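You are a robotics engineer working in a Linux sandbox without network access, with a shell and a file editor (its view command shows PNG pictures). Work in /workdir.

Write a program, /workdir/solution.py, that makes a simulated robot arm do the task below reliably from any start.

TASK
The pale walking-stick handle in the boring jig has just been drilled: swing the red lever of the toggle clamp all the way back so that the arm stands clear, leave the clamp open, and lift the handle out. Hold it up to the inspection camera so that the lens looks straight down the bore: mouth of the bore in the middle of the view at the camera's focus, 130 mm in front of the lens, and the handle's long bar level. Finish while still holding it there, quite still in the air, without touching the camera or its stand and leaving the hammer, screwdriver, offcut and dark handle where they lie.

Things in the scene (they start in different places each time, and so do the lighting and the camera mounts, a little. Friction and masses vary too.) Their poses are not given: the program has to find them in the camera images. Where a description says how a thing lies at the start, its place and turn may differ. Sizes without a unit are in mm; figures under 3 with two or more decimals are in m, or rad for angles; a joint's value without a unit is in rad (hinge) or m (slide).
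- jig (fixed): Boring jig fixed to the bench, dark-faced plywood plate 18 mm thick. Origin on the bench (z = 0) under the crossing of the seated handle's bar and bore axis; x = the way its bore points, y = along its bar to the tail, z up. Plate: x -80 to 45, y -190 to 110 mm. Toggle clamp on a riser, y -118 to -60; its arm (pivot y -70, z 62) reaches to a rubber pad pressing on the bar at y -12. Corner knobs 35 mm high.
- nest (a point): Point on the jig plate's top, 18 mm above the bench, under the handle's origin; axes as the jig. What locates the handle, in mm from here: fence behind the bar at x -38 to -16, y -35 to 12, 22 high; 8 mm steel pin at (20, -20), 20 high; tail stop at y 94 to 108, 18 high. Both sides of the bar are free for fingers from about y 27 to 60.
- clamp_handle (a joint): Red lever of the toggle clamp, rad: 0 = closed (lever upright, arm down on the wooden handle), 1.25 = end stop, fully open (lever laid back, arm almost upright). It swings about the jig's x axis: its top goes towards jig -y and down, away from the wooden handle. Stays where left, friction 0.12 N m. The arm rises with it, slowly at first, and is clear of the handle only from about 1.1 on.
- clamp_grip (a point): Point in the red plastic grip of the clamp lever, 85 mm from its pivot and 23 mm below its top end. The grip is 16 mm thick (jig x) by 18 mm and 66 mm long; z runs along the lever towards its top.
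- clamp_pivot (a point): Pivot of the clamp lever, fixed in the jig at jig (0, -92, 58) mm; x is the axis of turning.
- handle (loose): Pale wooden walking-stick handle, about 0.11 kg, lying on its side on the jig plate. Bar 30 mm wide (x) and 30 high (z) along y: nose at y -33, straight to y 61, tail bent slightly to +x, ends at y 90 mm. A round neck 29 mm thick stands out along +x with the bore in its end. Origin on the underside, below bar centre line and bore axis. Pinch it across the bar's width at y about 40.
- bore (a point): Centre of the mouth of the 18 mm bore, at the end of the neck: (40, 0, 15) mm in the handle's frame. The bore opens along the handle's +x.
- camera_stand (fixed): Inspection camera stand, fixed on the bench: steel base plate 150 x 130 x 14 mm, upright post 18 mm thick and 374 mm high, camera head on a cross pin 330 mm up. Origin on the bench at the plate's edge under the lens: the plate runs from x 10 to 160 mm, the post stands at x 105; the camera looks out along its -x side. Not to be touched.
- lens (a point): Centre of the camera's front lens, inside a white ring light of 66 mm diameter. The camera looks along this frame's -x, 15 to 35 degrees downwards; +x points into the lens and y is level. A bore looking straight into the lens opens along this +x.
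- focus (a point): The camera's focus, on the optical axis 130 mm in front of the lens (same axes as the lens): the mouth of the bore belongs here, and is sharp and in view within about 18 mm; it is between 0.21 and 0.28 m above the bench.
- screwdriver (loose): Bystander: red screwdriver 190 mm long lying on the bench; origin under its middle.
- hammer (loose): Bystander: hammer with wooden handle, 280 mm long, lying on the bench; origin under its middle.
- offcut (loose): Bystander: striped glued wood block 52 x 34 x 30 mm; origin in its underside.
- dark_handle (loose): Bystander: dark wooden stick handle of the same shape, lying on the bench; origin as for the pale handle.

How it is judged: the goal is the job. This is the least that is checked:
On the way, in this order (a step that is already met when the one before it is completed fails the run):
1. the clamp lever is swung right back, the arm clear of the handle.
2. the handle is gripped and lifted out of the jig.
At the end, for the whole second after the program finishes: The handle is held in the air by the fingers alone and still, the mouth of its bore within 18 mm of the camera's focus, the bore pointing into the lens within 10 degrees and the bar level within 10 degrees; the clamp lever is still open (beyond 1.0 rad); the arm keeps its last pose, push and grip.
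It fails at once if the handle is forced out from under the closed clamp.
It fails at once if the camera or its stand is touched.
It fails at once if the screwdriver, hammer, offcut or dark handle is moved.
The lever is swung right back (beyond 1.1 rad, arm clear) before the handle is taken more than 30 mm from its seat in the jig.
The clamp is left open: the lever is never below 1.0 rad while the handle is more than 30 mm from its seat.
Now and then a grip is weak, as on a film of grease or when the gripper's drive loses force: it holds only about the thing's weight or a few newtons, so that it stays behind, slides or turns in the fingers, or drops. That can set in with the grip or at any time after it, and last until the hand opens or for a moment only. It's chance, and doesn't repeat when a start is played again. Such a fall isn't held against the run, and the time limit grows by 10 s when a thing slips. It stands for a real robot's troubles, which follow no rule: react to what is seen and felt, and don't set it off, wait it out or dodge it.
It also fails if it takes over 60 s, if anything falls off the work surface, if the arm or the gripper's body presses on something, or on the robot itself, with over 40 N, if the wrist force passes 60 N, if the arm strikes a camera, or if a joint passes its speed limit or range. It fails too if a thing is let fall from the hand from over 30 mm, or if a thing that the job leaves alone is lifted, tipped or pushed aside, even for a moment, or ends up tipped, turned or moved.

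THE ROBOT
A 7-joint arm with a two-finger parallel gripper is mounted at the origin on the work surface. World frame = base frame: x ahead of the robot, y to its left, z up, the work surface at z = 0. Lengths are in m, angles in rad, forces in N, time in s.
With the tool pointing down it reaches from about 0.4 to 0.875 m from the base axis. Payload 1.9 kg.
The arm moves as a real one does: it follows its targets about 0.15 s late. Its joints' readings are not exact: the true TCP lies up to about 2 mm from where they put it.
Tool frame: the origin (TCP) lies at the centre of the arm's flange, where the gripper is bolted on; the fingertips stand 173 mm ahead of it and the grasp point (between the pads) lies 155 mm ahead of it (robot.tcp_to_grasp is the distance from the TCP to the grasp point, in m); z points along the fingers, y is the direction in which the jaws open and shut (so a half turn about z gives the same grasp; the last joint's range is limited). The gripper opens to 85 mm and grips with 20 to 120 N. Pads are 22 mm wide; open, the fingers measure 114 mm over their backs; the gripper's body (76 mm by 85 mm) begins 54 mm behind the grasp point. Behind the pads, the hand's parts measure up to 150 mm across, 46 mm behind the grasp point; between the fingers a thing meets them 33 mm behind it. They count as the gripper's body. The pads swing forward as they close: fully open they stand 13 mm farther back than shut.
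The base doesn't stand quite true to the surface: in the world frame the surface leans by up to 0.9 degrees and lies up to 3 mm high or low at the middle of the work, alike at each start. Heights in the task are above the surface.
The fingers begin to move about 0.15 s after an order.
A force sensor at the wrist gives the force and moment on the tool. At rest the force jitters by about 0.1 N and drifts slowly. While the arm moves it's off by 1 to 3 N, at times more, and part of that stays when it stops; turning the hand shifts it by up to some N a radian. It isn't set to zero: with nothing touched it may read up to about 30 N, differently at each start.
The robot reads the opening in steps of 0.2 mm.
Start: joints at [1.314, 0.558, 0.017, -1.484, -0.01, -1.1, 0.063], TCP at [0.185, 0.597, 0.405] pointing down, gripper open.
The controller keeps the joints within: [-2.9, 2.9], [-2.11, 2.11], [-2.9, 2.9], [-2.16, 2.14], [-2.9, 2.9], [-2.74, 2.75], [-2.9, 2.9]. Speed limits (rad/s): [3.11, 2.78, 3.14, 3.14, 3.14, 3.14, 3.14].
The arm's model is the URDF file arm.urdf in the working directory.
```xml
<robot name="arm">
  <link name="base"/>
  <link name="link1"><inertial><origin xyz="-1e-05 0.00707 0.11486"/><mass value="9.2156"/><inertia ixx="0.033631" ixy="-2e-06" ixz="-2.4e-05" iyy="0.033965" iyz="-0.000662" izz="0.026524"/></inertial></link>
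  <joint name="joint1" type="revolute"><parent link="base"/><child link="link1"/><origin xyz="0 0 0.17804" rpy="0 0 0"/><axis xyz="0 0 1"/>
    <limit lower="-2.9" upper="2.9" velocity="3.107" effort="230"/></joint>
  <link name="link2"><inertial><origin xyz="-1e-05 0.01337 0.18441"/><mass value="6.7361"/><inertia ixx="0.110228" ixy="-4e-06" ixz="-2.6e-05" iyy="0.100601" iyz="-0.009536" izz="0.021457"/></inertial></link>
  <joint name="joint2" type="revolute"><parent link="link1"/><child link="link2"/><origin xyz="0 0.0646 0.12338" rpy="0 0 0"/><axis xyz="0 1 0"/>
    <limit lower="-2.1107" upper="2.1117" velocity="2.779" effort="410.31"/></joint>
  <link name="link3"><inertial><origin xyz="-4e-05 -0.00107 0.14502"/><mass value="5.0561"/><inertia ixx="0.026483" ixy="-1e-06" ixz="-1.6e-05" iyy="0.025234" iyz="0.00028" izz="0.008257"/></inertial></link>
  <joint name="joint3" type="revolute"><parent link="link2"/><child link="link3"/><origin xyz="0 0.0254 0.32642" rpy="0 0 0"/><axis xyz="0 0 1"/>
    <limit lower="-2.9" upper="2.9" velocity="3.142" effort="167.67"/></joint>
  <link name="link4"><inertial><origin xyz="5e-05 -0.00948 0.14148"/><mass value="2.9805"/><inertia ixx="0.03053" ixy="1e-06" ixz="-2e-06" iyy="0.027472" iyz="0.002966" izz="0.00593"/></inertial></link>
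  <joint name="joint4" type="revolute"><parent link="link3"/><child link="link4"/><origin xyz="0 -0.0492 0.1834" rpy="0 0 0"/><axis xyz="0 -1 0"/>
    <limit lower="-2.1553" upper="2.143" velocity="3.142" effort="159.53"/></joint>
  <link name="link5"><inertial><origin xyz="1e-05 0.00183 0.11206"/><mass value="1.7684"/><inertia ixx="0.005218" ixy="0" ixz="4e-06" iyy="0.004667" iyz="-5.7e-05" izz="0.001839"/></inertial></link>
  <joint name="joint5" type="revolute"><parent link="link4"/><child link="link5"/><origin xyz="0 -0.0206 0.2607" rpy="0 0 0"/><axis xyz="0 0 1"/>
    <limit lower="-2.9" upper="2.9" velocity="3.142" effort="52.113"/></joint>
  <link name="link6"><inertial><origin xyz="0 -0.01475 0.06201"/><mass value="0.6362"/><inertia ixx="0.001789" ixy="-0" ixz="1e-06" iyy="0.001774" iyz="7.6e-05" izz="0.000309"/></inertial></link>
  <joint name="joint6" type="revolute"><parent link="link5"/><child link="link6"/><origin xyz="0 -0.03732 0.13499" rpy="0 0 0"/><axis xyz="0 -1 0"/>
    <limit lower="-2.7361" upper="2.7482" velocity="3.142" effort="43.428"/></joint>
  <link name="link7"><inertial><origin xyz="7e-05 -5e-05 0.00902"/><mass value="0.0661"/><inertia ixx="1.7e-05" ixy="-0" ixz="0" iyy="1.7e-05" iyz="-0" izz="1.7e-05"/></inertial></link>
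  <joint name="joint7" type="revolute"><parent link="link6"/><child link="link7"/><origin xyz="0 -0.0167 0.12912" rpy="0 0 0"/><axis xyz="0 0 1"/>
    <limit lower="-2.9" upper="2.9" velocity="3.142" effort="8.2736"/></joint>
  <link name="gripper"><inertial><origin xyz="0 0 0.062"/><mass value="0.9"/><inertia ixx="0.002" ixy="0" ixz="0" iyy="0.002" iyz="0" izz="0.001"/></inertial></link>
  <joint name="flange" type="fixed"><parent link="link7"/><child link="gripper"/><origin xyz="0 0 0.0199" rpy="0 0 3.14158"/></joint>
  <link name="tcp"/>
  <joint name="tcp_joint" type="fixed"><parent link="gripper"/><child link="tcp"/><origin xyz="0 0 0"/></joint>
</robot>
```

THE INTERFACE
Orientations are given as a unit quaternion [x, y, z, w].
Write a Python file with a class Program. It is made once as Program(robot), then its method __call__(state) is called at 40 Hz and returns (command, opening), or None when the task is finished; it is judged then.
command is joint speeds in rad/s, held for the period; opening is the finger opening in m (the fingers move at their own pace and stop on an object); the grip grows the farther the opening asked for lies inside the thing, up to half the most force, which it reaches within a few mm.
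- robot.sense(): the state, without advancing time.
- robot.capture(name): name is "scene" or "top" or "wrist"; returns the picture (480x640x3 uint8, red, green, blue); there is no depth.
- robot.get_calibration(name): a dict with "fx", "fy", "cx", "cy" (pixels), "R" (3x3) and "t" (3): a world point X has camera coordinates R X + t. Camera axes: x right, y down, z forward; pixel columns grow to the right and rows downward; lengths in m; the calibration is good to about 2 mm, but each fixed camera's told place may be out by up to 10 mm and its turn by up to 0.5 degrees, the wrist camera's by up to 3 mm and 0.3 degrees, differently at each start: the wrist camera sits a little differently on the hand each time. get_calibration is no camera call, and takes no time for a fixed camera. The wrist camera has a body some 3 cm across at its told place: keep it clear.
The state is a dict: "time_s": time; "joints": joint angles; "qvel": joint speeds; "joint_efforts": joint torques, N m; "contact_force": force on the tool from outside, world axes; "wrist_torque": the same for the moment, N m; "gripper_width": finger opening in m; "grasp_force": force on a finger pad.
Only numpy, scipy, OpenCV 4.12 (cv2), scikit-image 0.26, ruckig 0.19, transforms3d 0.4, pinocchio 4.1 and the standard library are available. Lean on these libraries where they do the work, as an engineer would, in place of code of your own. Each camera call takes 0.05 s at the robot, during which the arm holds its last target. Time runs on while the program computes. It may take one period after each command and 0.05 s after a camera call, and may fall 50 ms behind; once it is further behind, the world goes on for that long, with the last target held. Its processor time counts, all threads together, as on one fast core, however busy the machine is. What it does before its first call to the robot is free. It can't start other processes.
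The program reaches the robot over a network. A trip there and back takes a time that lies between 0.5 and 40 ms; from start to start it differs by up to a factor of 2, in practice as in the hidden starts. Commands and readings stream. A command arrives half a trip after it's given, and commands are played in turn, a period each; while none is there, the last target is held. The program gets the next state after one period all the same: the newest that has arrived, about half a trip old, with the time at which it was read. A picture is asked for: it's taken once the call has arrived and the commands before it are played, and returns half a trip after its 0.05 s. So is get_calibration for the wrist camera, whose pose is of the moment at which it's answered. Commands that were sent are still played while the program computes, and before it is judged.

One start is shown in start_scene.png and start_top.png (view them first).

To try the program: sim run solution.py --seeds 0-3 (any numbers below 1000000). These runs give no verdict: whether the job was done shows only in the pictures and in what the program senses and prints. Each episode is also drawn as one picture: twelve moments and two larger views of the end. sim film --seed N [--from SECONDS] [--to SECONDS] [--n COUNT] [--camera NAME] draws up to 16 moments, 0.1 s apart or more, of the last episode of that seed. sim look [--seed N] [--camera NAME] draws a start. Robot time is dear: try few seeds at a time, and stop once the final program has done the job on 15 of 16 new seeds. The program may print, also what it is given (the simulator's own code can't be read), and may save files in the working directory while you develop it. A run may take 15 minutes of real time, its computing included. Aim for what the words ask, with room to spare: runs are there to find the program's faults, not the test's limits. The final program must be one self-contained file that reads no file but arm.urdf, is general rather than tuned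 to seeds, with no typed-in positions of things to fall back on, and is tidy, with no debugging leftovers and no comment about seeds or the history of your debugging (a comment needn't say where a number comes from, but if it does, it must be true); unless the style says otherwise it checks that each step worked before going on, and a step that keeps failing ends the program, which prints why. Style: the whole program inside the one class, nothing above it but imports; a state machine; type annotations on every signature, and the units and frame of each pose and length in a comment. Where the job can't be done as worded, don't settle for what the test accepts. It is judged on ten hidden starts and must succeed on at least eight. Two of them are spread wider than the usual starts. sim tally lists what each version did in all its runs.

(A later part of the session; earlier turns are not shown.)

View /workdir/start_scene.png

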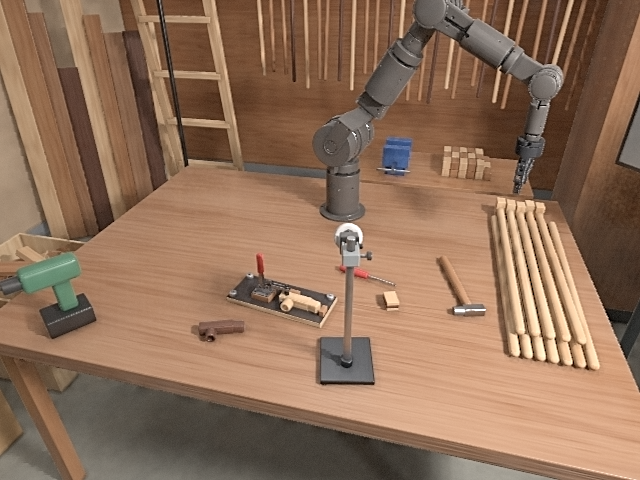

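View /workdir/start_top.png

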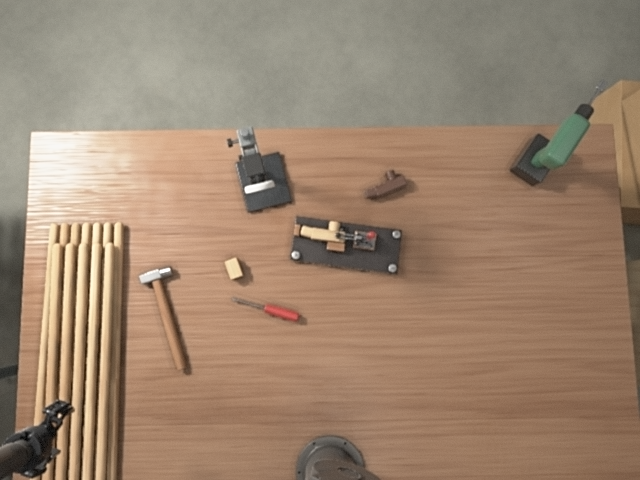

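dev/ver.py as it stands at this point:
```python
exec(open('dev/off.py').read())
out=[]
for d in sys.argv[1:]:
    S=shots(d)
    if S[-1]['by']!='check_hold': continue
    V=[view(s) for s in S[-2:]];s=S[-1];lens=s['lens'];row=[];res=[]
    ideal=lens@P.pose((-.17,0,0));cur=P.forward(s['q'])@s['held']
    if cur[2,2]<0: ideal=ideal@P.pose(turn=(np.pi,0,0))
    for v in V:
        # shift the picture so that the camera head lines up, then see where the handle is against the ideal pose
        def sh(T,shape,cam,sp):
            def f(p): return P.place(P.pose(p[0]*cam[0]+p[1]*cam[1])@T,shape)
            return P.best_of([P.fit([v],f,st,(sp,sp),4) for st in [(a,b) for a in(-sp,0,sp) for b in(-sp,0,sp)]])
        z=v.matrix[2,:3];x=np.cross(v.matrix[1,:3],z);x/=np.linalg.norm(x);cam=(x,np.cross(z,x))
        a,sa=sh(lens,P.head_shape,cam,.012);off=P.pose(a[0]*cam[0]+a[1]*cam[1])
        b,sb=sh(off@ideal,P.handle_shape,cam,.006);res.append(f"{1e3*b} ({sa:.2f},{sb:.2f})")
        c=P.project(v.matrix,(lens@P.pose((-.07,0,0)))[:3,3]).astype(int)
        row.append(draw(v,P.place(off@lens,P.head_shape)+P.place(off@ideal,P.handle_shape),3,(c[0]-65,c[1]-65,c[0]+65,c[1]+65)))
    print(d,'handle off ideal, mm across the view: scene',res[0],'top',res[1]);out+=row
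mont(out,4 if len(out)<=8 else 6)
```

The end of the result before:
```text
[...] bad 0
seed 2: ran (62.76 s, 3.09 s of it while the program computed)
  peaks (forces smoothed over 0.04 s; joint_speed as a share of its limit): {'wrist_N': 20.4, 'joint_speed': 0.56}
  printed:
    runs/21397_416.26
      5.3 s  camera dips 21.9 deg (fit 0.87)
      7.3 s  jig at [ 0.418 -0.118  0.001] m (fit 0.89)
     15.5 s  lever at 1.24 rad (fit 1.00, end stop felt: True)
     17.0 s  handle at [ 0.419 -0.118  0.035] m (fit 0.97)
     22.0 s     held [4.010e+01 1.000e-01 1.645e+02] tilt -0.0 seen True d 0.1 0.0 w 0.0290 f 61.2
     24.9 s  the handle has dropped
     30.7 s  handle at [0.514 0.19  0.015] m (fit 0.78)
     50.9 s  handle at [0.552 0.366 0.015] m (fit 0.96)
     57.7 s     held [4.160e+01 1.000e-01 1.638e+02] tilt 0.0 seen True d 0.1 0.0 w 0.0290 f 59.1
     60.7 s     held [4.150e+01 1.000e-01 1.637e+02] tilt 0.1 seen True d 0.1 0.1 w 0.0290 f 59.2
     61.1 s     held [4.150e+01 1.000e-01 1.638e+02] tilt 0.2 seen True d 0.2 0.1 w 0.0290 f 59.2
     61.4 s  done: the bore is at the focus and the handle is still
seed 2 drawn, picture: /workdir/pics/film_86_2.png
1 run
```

```bash
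cd /workdir && md5sum solution.py && sim run solution.py --seeds 200-203 2>&1 | tail -60
```

```text
3d51df476e6b4a664fe04f629f9825e5  solution.py
seed 200: ran (38.16 s, 2.18 s of it while the program computed)
  peaks (forces smoothed over 0.04 s; joint_speed as a share of its limit): {'wrist_N': 15.14, 'joint_speed': 0.56}
  printed:
      5.2 s  camera dips 15.0 deg (fit 0.84)
      7.6 s  jig at [ 0.579 -0.178  0.001] m (fit 0.72)
     15.8 s  lever at 1.26 rad (fit 1.00, end stop felt: True)
     17.4 s  handle at [ 0.58  -0.178  0.034] m (fit 0.98)
     21.6 s  the handle is not following the fingers (33 N)
     26.9 s  handle at [ 0.581 -0.178  0.034] m (fit 0.96)
     36.9 s  done: the bore is at the focus and the handle is still
seed 201: ran (26.15 s, 1.81 s of it while the program computed)
  peaks (forces smoothed over 0.04 s; joint_speed as a share of its limit): {'wrist_N': 15.96, 'joint_speed': 0.5}
  printed:
      5.0 s  camera dips 17.3 deg (fit 0.88)
      6.8 s  jig at [ 0.554 -0.081  0.001] m (fit 0.80)
     15.1 s  lever at 1.24 rad (fit 1.00, end stop felt: True)
     16.5 s  handle at [ 0.554 -0.08   0.035] m (fit 0.96)
     24.9 s  done: the bore is at the focus and the handle is still
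seed 202: ran (47.47 s, 2.58 s of it while the program computed)
  peaks (forces smoothed over 0.04 s; joint_speed as a share of its limit): {'wrist_N': 15.43, 'joint_speed': 0.47}
  printed:
      4.7 s  camera dips 25.5 deg (fit 0.90)
      6.8 s  jig at [ 0.541 -0.102  0.001] m (fit 0.82)
     14.9 s  lever at 1.24 rad (fit 1.00, end stop felt: True)
     16.5 s  handle at [ 0.542 -0.102  0.034] m (fit 0.97)
     20.8 s  the handle is not following the fingers (26 N)
     26.0 s  handle at [ 0.543 -0.101  0.034] m (fit 0.94)
     31.3 s  the handle is not following the fingers (14 N)
     36.6 s  handle at [ 0.544 -0.1    0.034] m (fit 0.96)
     46.2 s  done: the bore is at the focus and the handle is still
seed 203: ran (26.55 s, 1.87 s of it while the program computed)
  peaks (forces smoothed over 0.04 s; joint_speed as a share of its limit): {'wrist_N': 16.81, 'joint_speed': 0.55}
  printed:
      5.3 s  camera dips 30.5 deg (fit 0.82)
      7.2 s  jig at [ 0.49  -0.043  0.001] m (fit 0.73)
     15.3 s  lever at 1.29 rad (fit 1.00, end stop felt: True)
     16.8 s  handle at [ 0.491 -0.042  0.034] m (fit 0.97)
     25.2 s  done: the bore is at the focus and the handle is still
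seed 200 drawn, picture: /workdir/pics/film_90_200.png
seed 201 drawn, picture: /workdir/pics/film_90_201.png
seed 202 drawn, picture: /workdir/pics/film_90_202.png
seed 203 drawn, picture: /workdir/pics/film_90_203.png
4 run
```

View /workdir/pics/film_90_202.png

View /workdir/pics/film_90_200.png

```bash
cd /workdir && sim film --help
```

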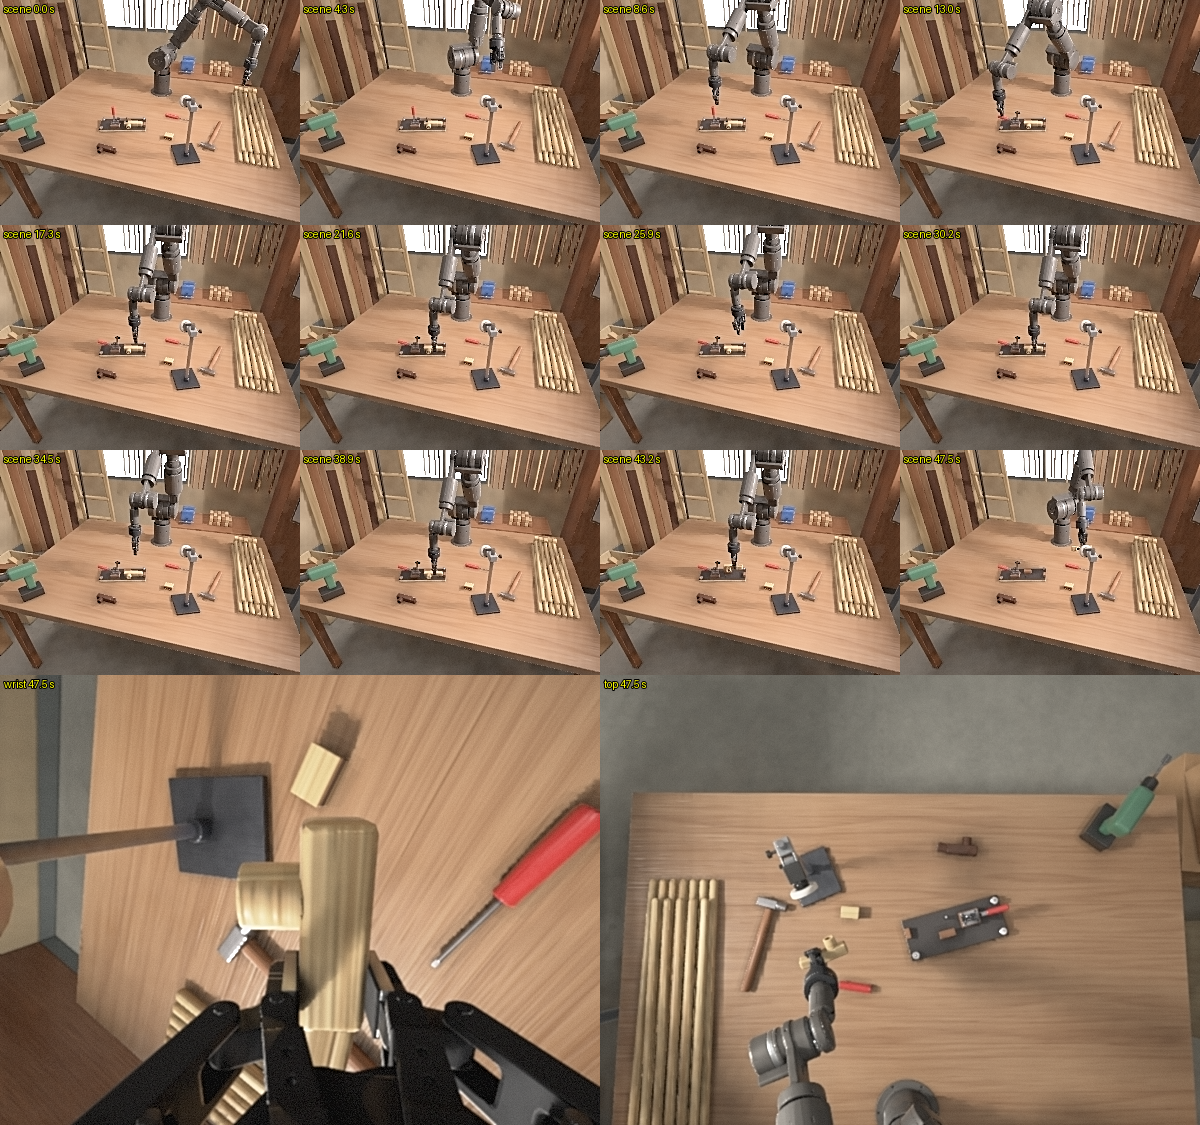

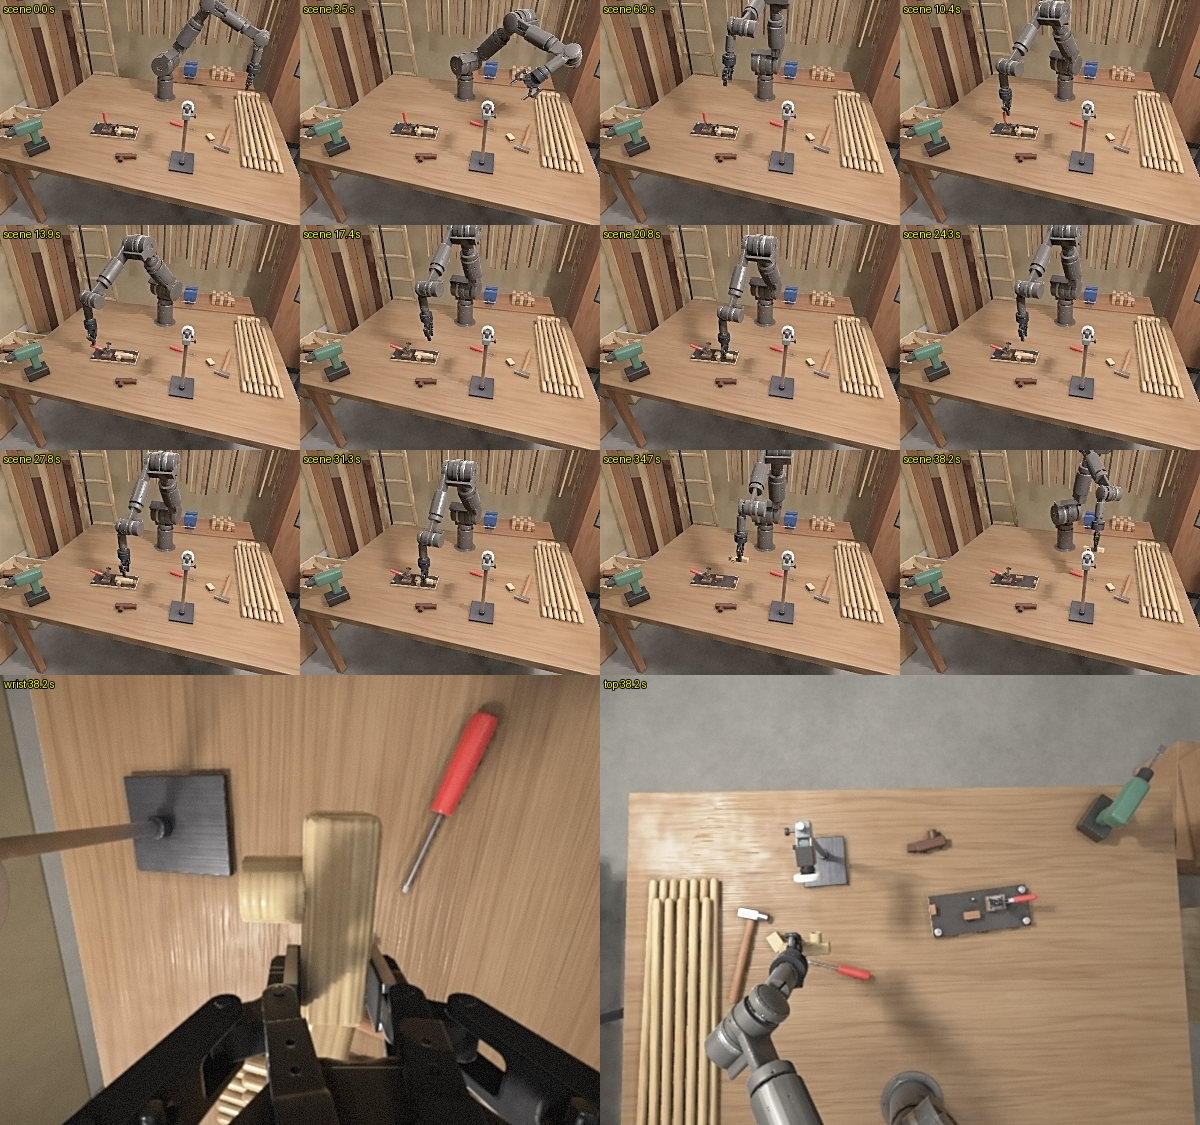

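```text
usage: sim film [-h] [--seed SEED] [--from START] [--to STOP] [--n N]
                [--camera CAMERA]

options:
  -h, --help       show this help message and exit
  --seed SEED
  --from START
  --to STOP
  --n N
  --camera CAMERA
```

```bash
cd /workdir && sim run solution.py --seeds 204-209 2>&1 | tail -80
```

```bash
cd /workdir && python dev/ver.py runs/21309_424.67 runs/21310_418.65 runs/21397_416.26 2>&1 | tail -20
```

```text
seed 204: ran (28.22 s, 1.89 s of it while the program computed)
  peaks (forces smoothed over 0.04 s; joint_speed as a share of its limit): {'wrist_N': 15.05, 'joint_speed': 0.6}
  printed:
      6.1 s  camera dips 16.8 deg (fit 0.84)
      8.4 s  jig at [ 0.577 -0.074  0.001] m (fit 0.82)
     16.7 s  lever at 1.24 rad (fit 1.00, end stop felt: True)
     18.1 s  handle at [ 0.576 -0.075  0.034] m (fit 0.95)
     26.9 s  done: the bore is at the focus and the handle is still
seed 205: ran (27.04 s, 1.93 s of it while the program computed)
  peaks (forces smoothed over 0.04 s; joint_speed as a share of its limit): {'wrist_N': 14.41, 'joint_speed': 0.54}
  printed:
      5.1 s  camera dips 23.6 deg (fit 0.90)
      7.3 s  jig at [ 0.622 -0.128  0.001] m (fit 0.89)
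     15.7 s  lever at 1.24 rad (fit 1.00, end stop felt: True)
     17.1 s  handle at [ 0.622 -0.129  0.034] m (fit 0.97)
     25.7 s  done: the bore is at the focus and the handle is still
seed 206: ran (27.15 s, 1.97 s of it while the program computed)
  peaks (forces smoothed over 0.04 s; joint_speed as a share of its limit): {'wrist_N': 14.6, 'joint_speed': 0.47}
  printed:
      4.9 s  camera dips 32.6 deg (fit 0.92)
      7.2 s  jig at [ 0.5   -0.207  0.001] m (fit 0.65)
     15.5 s  lever at 1.23 rad (fit 1.00, end stop felt: True)
     17.0 s  handle at [ 0.501 -0.208  0.034] m (fit 0.93)
     25.9 s  done: the bore is at the focus and the handle is still
seed 207: ran (26.8 s, 2.19 s of it while the program computed)
  peaks (forces smoothed over 0.04 s; joint_speed as a share of its limit): {'wrist_N': 14.81, 'joint_speed': 0.49}
  printed:
      5.1 s  camera dips 27.5 deg (fit 0.85)
      7.2 s  jig at [ 0.63 -0.1   0.  ] m (fit 0.79)
     15.5 s  lever at 1.23 rad (fit 1.00, end stop felt: True)
     17.0 s  handle at [ 0.63  -0.099  0.034] m (fit 0.98)
     25.5 s  done: the bore is at the focus and the handle is still
seed 208: ran (25.79 s, 1.65 s of it while the program computed)
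  peaks (forces smoothed over 0.04 s; joint_speed as a share of its limit): {'wrist_N': 13.77, 'joint_speed': 0.56}
  printed:
      4.9 s  camera dips 15.3 deg (fit 0.90)
      6.7 s  jig at [ 0.588 -0.205  0.001] m (fit 0.92)
     14.8 s  lever at 1.22 rad (fit 1.00, end stop felt: True)
     16.2 s  handle at [ 0.588 -0.204  0.034] m (fit 0.97)
     24.5 s  done: the bore is at the focus and the handle is still
seed 209: ran (26.11 s, 1.71 s of it while the program computed)
  peaks (forces smoothed over 0.04 s; joint_speed as a share of its limit): {'wrist_N': 17.78, 'joint_speed': 0.54}
  printed:
      4.7 s  camera dips 14.6 deg (fit 0.94)
      6.7 s  jig at [ 0.512 -0.095  0.001] m (fit 0.79)
     14.9 s  lever at 1.29 rad (fit 1.00, end stop felt: True)
     16.4 s  handle at [ 0.513 -0.094  0.034] m (fit 1.00)
     24.8 s  done: the bore is at the focus and the handle is still
seed 204 drawn, picture: /workdir/pics/film_96_204.png
seed 205 drawn, picture: /workdir/pics/film_96_205.png
seed 206 drawn, picture: /workdir/pics/film_96_206.png
seed 207 drawn, picture: /workdir/pics/film_96_207.png
seed 208 drawn, picture: /workdir/pics/film_96_208.png
seed 209 drawn, picture: /workdir/pics/film_96_209.png
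6 run
```

```text
runs/21309_424.67 handle off ideal, mm across the view: scene [-5.82 -1.68] (0.92,0.83) top [ 1.06 -1.48] (0.74,0.77)
runs/21310_418.65 handle off ideal, mm across the view: scene [  5.03 -10.78] (0.86,0.92) top [-2.98 -2.24] (0.79,0.73)
runs/21397_416.26 handle off ideal, mm across the view: scene [-0.77 -1.93] (1.00,0.80) top [-3.17 -1.81] (0.86,0.88)
```

```bash
cd /workdir && sim run solution.py --seeds 210-215 2>&1 | tail -80; sim tally | tail -4
```

```text
seed 210: ran (26.48 s, 1.96 s of it while the program computed)
  peaks (forces smoothed over 0.04 s; joint_speed as a share of its limit): {'wrist_N': 15.98, 'joint_speed': 0.49}
  printed:
      4.8 s  camera dips 33.2 deg (fit 0.91)
      6.9 s  jig at [ 0.449 -0.072  0.001] m (fit 0.87)
     14.9 s  lever at 1.24 rad (fit 1.00, end stop felt: True)
     16.4 s  handle at [ 0.45  -0.072  0.034] m (fit 0.96)
     25.2 s  done: the bore is at the focus and the handle is still
seed 211: ran (38.04 s, 2.31 s of it while the program computed)
  peaks (forces smoothed over 0.04 s; joint_speed as a share of its limit): {'wrist_N': 15.32, 'joint_speed': 0.55}
  printed:
      5.3 s  camera dips 26.0 deg (fit 0.87)
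      7.7 s  jig at [ 0.544 -0.207  0.001] m (fit 0.74)
     16.0 s  lever at 1.19 rad (fit 1.00, end stop felt: True)
     17.4 s  handle at [ 0.544 -0.207  0.034] m (fit 0.97)
     21.6 s  the handle is not following the fingers (32 N)
     26.9 s  handle at [ 0.544 -0.207  0.034] m (fit 1.00)
     36.7 s  done: the bore is at the focus and the handle is still
seed 212: ran (26.75 s, 2.02 s of it while the program computed)
  peaks (forces smoothed over 0.04 s; joint_speed as a share of its limit): {'wrist_N': 17.74, 'joint_speed': 0.53}
  printed:
      4.8 s  camera dips 25.6 deg (fit 0.90)
      7.0 s  jig at [ 0.503 -0.127  0.001] m (fit 0.80)
     15.2 s  lever at 1.31 rad (fit 1.00, end stop felt: True)
     16.8 s  handle at [ 0.505 -0.128  0.035] m (fit 0.98)
     25.4 s  done: the bore is at the focus and the handle is still
seed 213: ran (26.54 s, 1.87 s of it while the program computed)
  peaks (forces smoothed over 0.04 s; joint_speed as a share of its limit): {'wrist_N': 16.04, 'joint_speed': 0.54}
  printed:
      5.2 s  camera dips 22.3 deg (fit 0.86)
      7.1 s  jig at [ 0.562 -0.182  0.001] m (fit 0.75)
     15.4 s  lever at 1.21 rad (fit 1.00, end stop felt: True)
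     16.9 s  handle at [ 0.563 -0.181  0.034] m (fit 0.97)
     25.2 s  done: the bore is at the focus and the handle is still
seed 214: ran (27.1 s, 1.83 s of it while the program computed)
  peaks (forces smoothed over 0.04 s; joint_speed as a share of its limit): {'wrist_N': 17.45, 'joint_speed': 0.55}
  printed:
      5.2 s  camera dips 33.3 deg (fit 0.85)
      7.2 s  jig at [ 0.429 -0.115  0.001] m (fit 0.91)
     15.4 s  lever at 1.24 rad (fit 1.00, end stop felt: True)
     16.9 s  handle at [ 0.43  -0.115  0.035] m (fit 0.98)
     25.8 s  done: the bore is at the focus and the handle is still
seed 215: ran (27.42 s, 1.81 s of it while the program computed)
  peaks (forces smoothed over 0.04 s; joint_speed as a share of its limit): {'wrist_N': 13.23, 'joint_speed': 0.56}
  printed:
      5.3 s  camera dips 18.3 deg (fit 0.86)
      7.7 s  jig at [ 0.623 -0.184  0.001] m (fit 0.82)
     15.8 s  lever at 1.27 rad (fit 1.00, end stop felt: True)
     17.3 s  handle at [ 0.624 -0.185  0.034] m (fit 0.99)
     26.1 s  done: the bore is at the focus and the handle is still
seed 210 drawn, picture: /workdir/pics/film_102_210.png
seed 211 drawn, picture: /workdir/pics/film_102_211.png
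seed 212 drawn, picture: /workdir/pics/film_102_212.png
seed 213 drawn, picture: /workdir/pics/film_102_213.png
seed 214 drawn, picture: /workdir/pics/film_102_214.png
seed 215 drawn, picture: /workdir/pics/film_102_215.png
6 run
version 16, dev/iT0.65.py: 1 runs, on seeds 3; peak wrist force 14 N, highest fall 0 mm, largest shift of a thing to be left alone 0 mm
version 17, dev/t3.py: 6 runs, on seeds 100,104,113-115,121; peak wrist force 60 N, highest fall 0 mm, largest shift of a thing to be left alone 0 mm
version 18, dev/p5.py: 18 runs, on seeds 0-11,100,104,113-115,121; peak wrist force 0 N, highest fall 0 mm, largest shift of a thing to be left alone 0 mm
version 19, solution.py as it stands: 16 runs, on seeds 200-215; peak wrist force 18 N, highest fall 1 mm, largest shift of a thing to be left alone 0 mm
```

```bash
cd /workdir && python - <<'E'
import cv2,glob,numpy as np
T=[]
for s in range(200,216):
    im=cv2.imread(sorted(glob.glob(f'pics/film_*_{s}.png'))[-1])
    w=cv2.resize(im[675:1125,0:600],(400,300),interpolation=cv2.INTER_AREA)
    t=cv2.resize(im[790:1040,720:1080],(432,300),interpolation=cv2.INTER_CUBIC)
    x=np.hstack([w,t]);cv2.putText(x,str(s),(330,25),0,.8,(0,255,255),2);T.append(x)
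for k in (0,1):
    cv2.imwrite(f'/tmp/end{k}.png',np.vstack([np.hstack(T[8*k+2*i:8*k+2*i+2]) for i in range(4)]))
E
```

View /tmp/end0.png

View /tmp/end1.png

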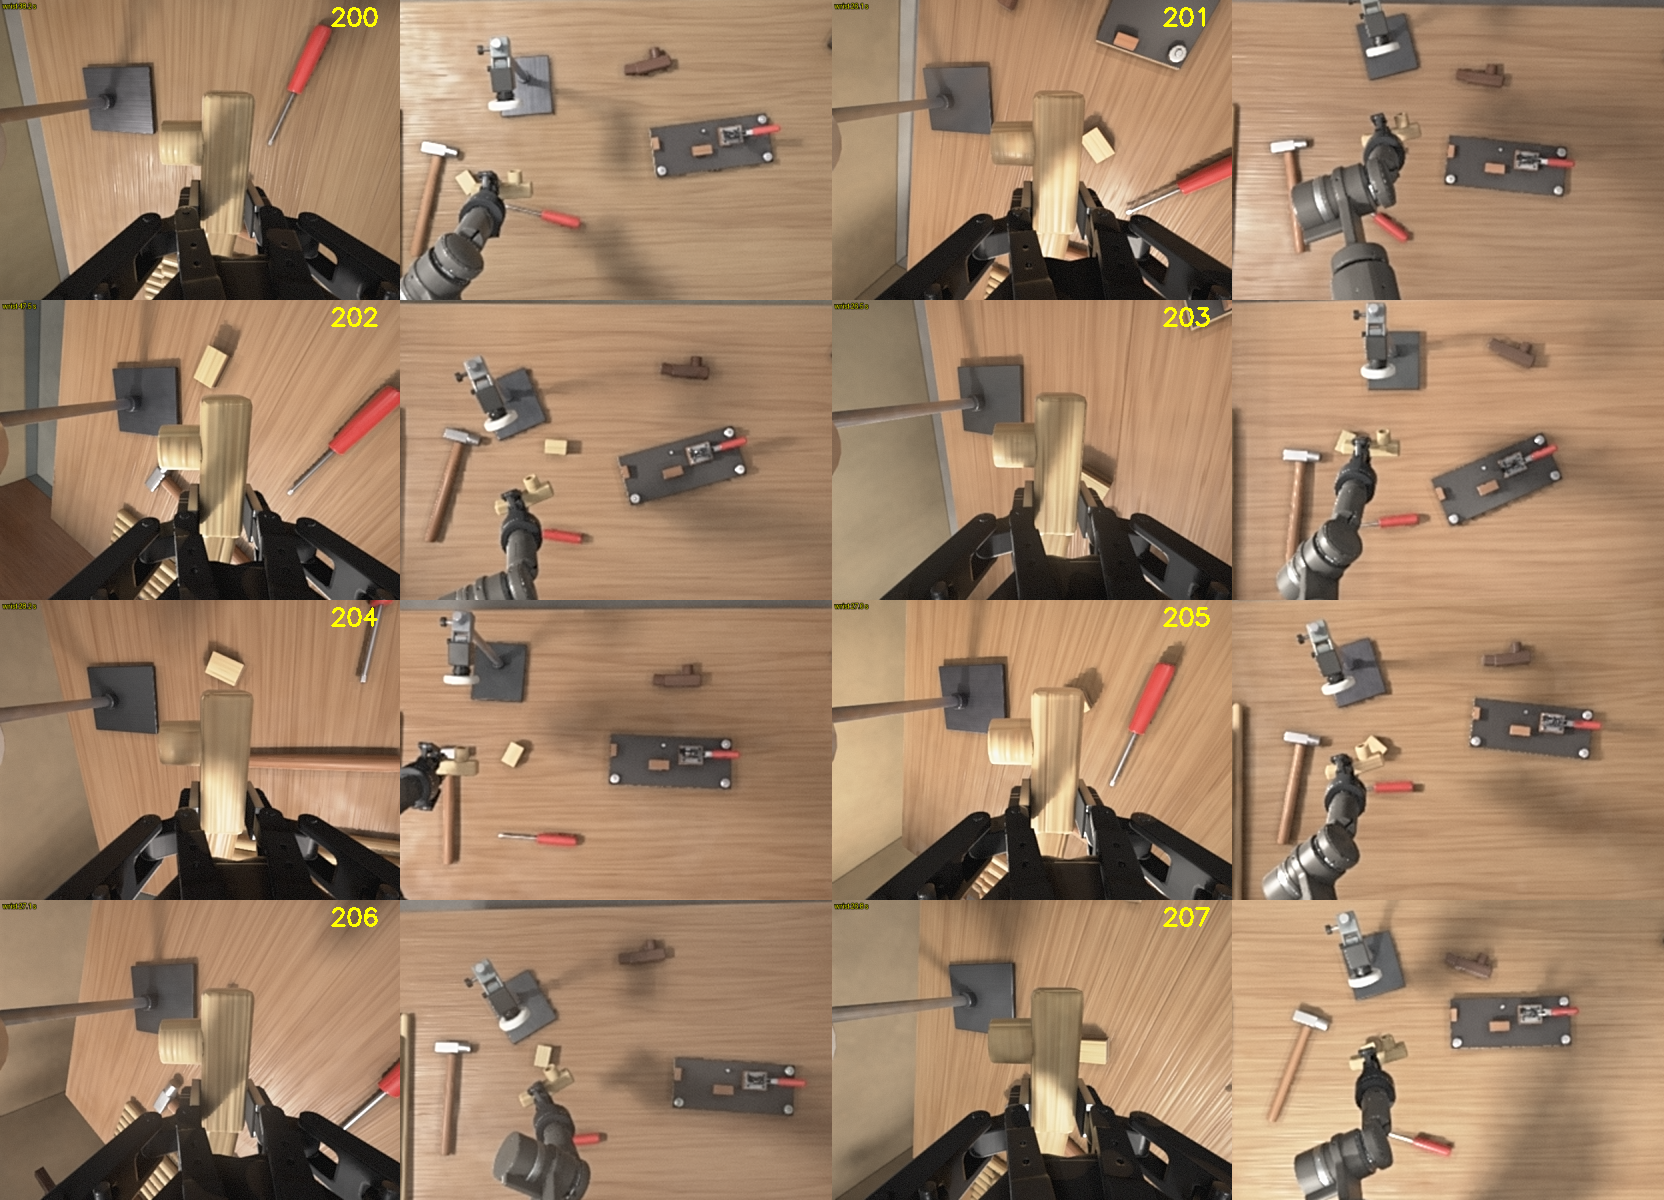

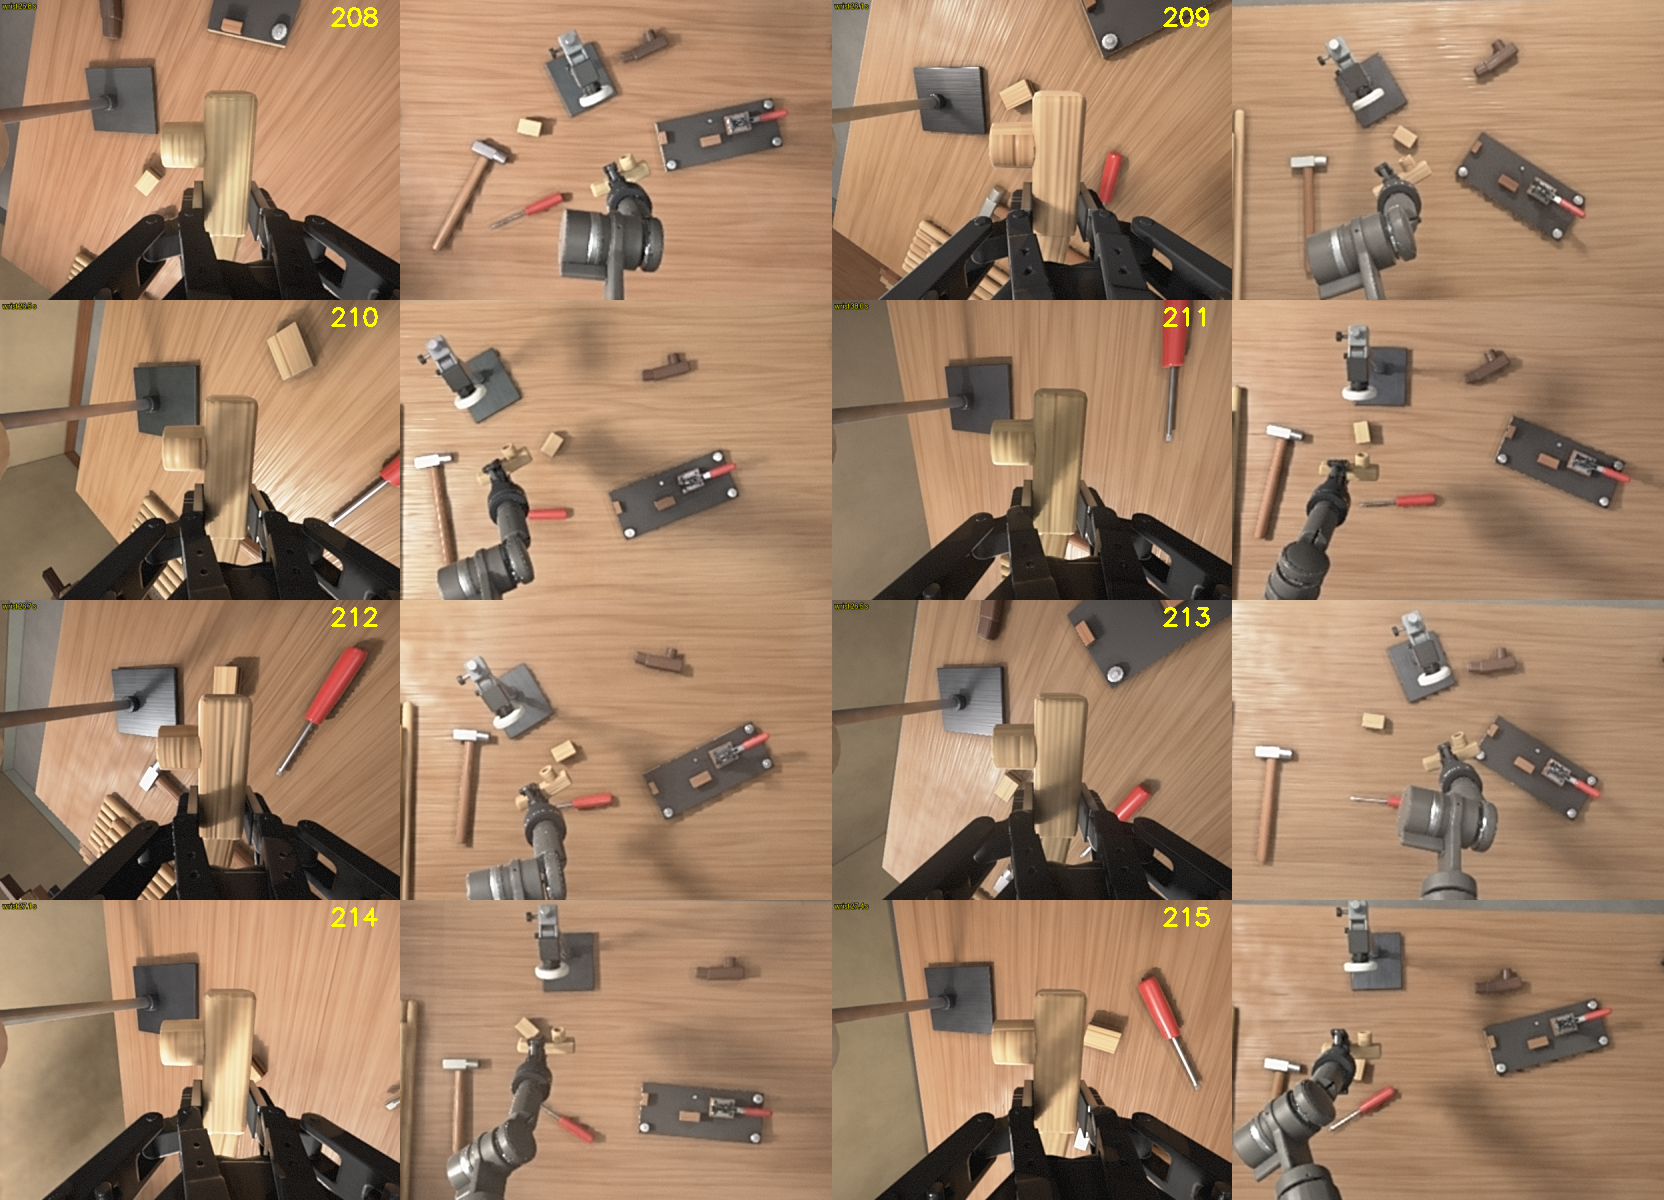

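```bash
cd /workdir && md5sum solution.py && python - <<'E'
import ast
t=ast.parse(open('solution.py').read())
print([type(n).__name__ for n in t.body if not isinstance(n,(ast.Import,ast.ImportFrom))])
print([f.name for f in ast.walk(t) if isinstance(f,ast.FunctionDef) and (f.returns is None or any(a.annotation is None and a.arg!='self' for a in f.args.args))])
E
grep -n -i "seed\|debug\|open(\|imwrite\|pickle\|TODO" solution.py; sim tally | tail -1
```

```text
3d51df476e6b4a664fe04f629f9825e5  solution.py
['ClassDef']
[]
version 19, solution.py as it stands: 16 runs, on seeds 200-215; peak wrist force 18 N, highest fall 1 mm, largest shift of a thing to be left alone 0 mm
```

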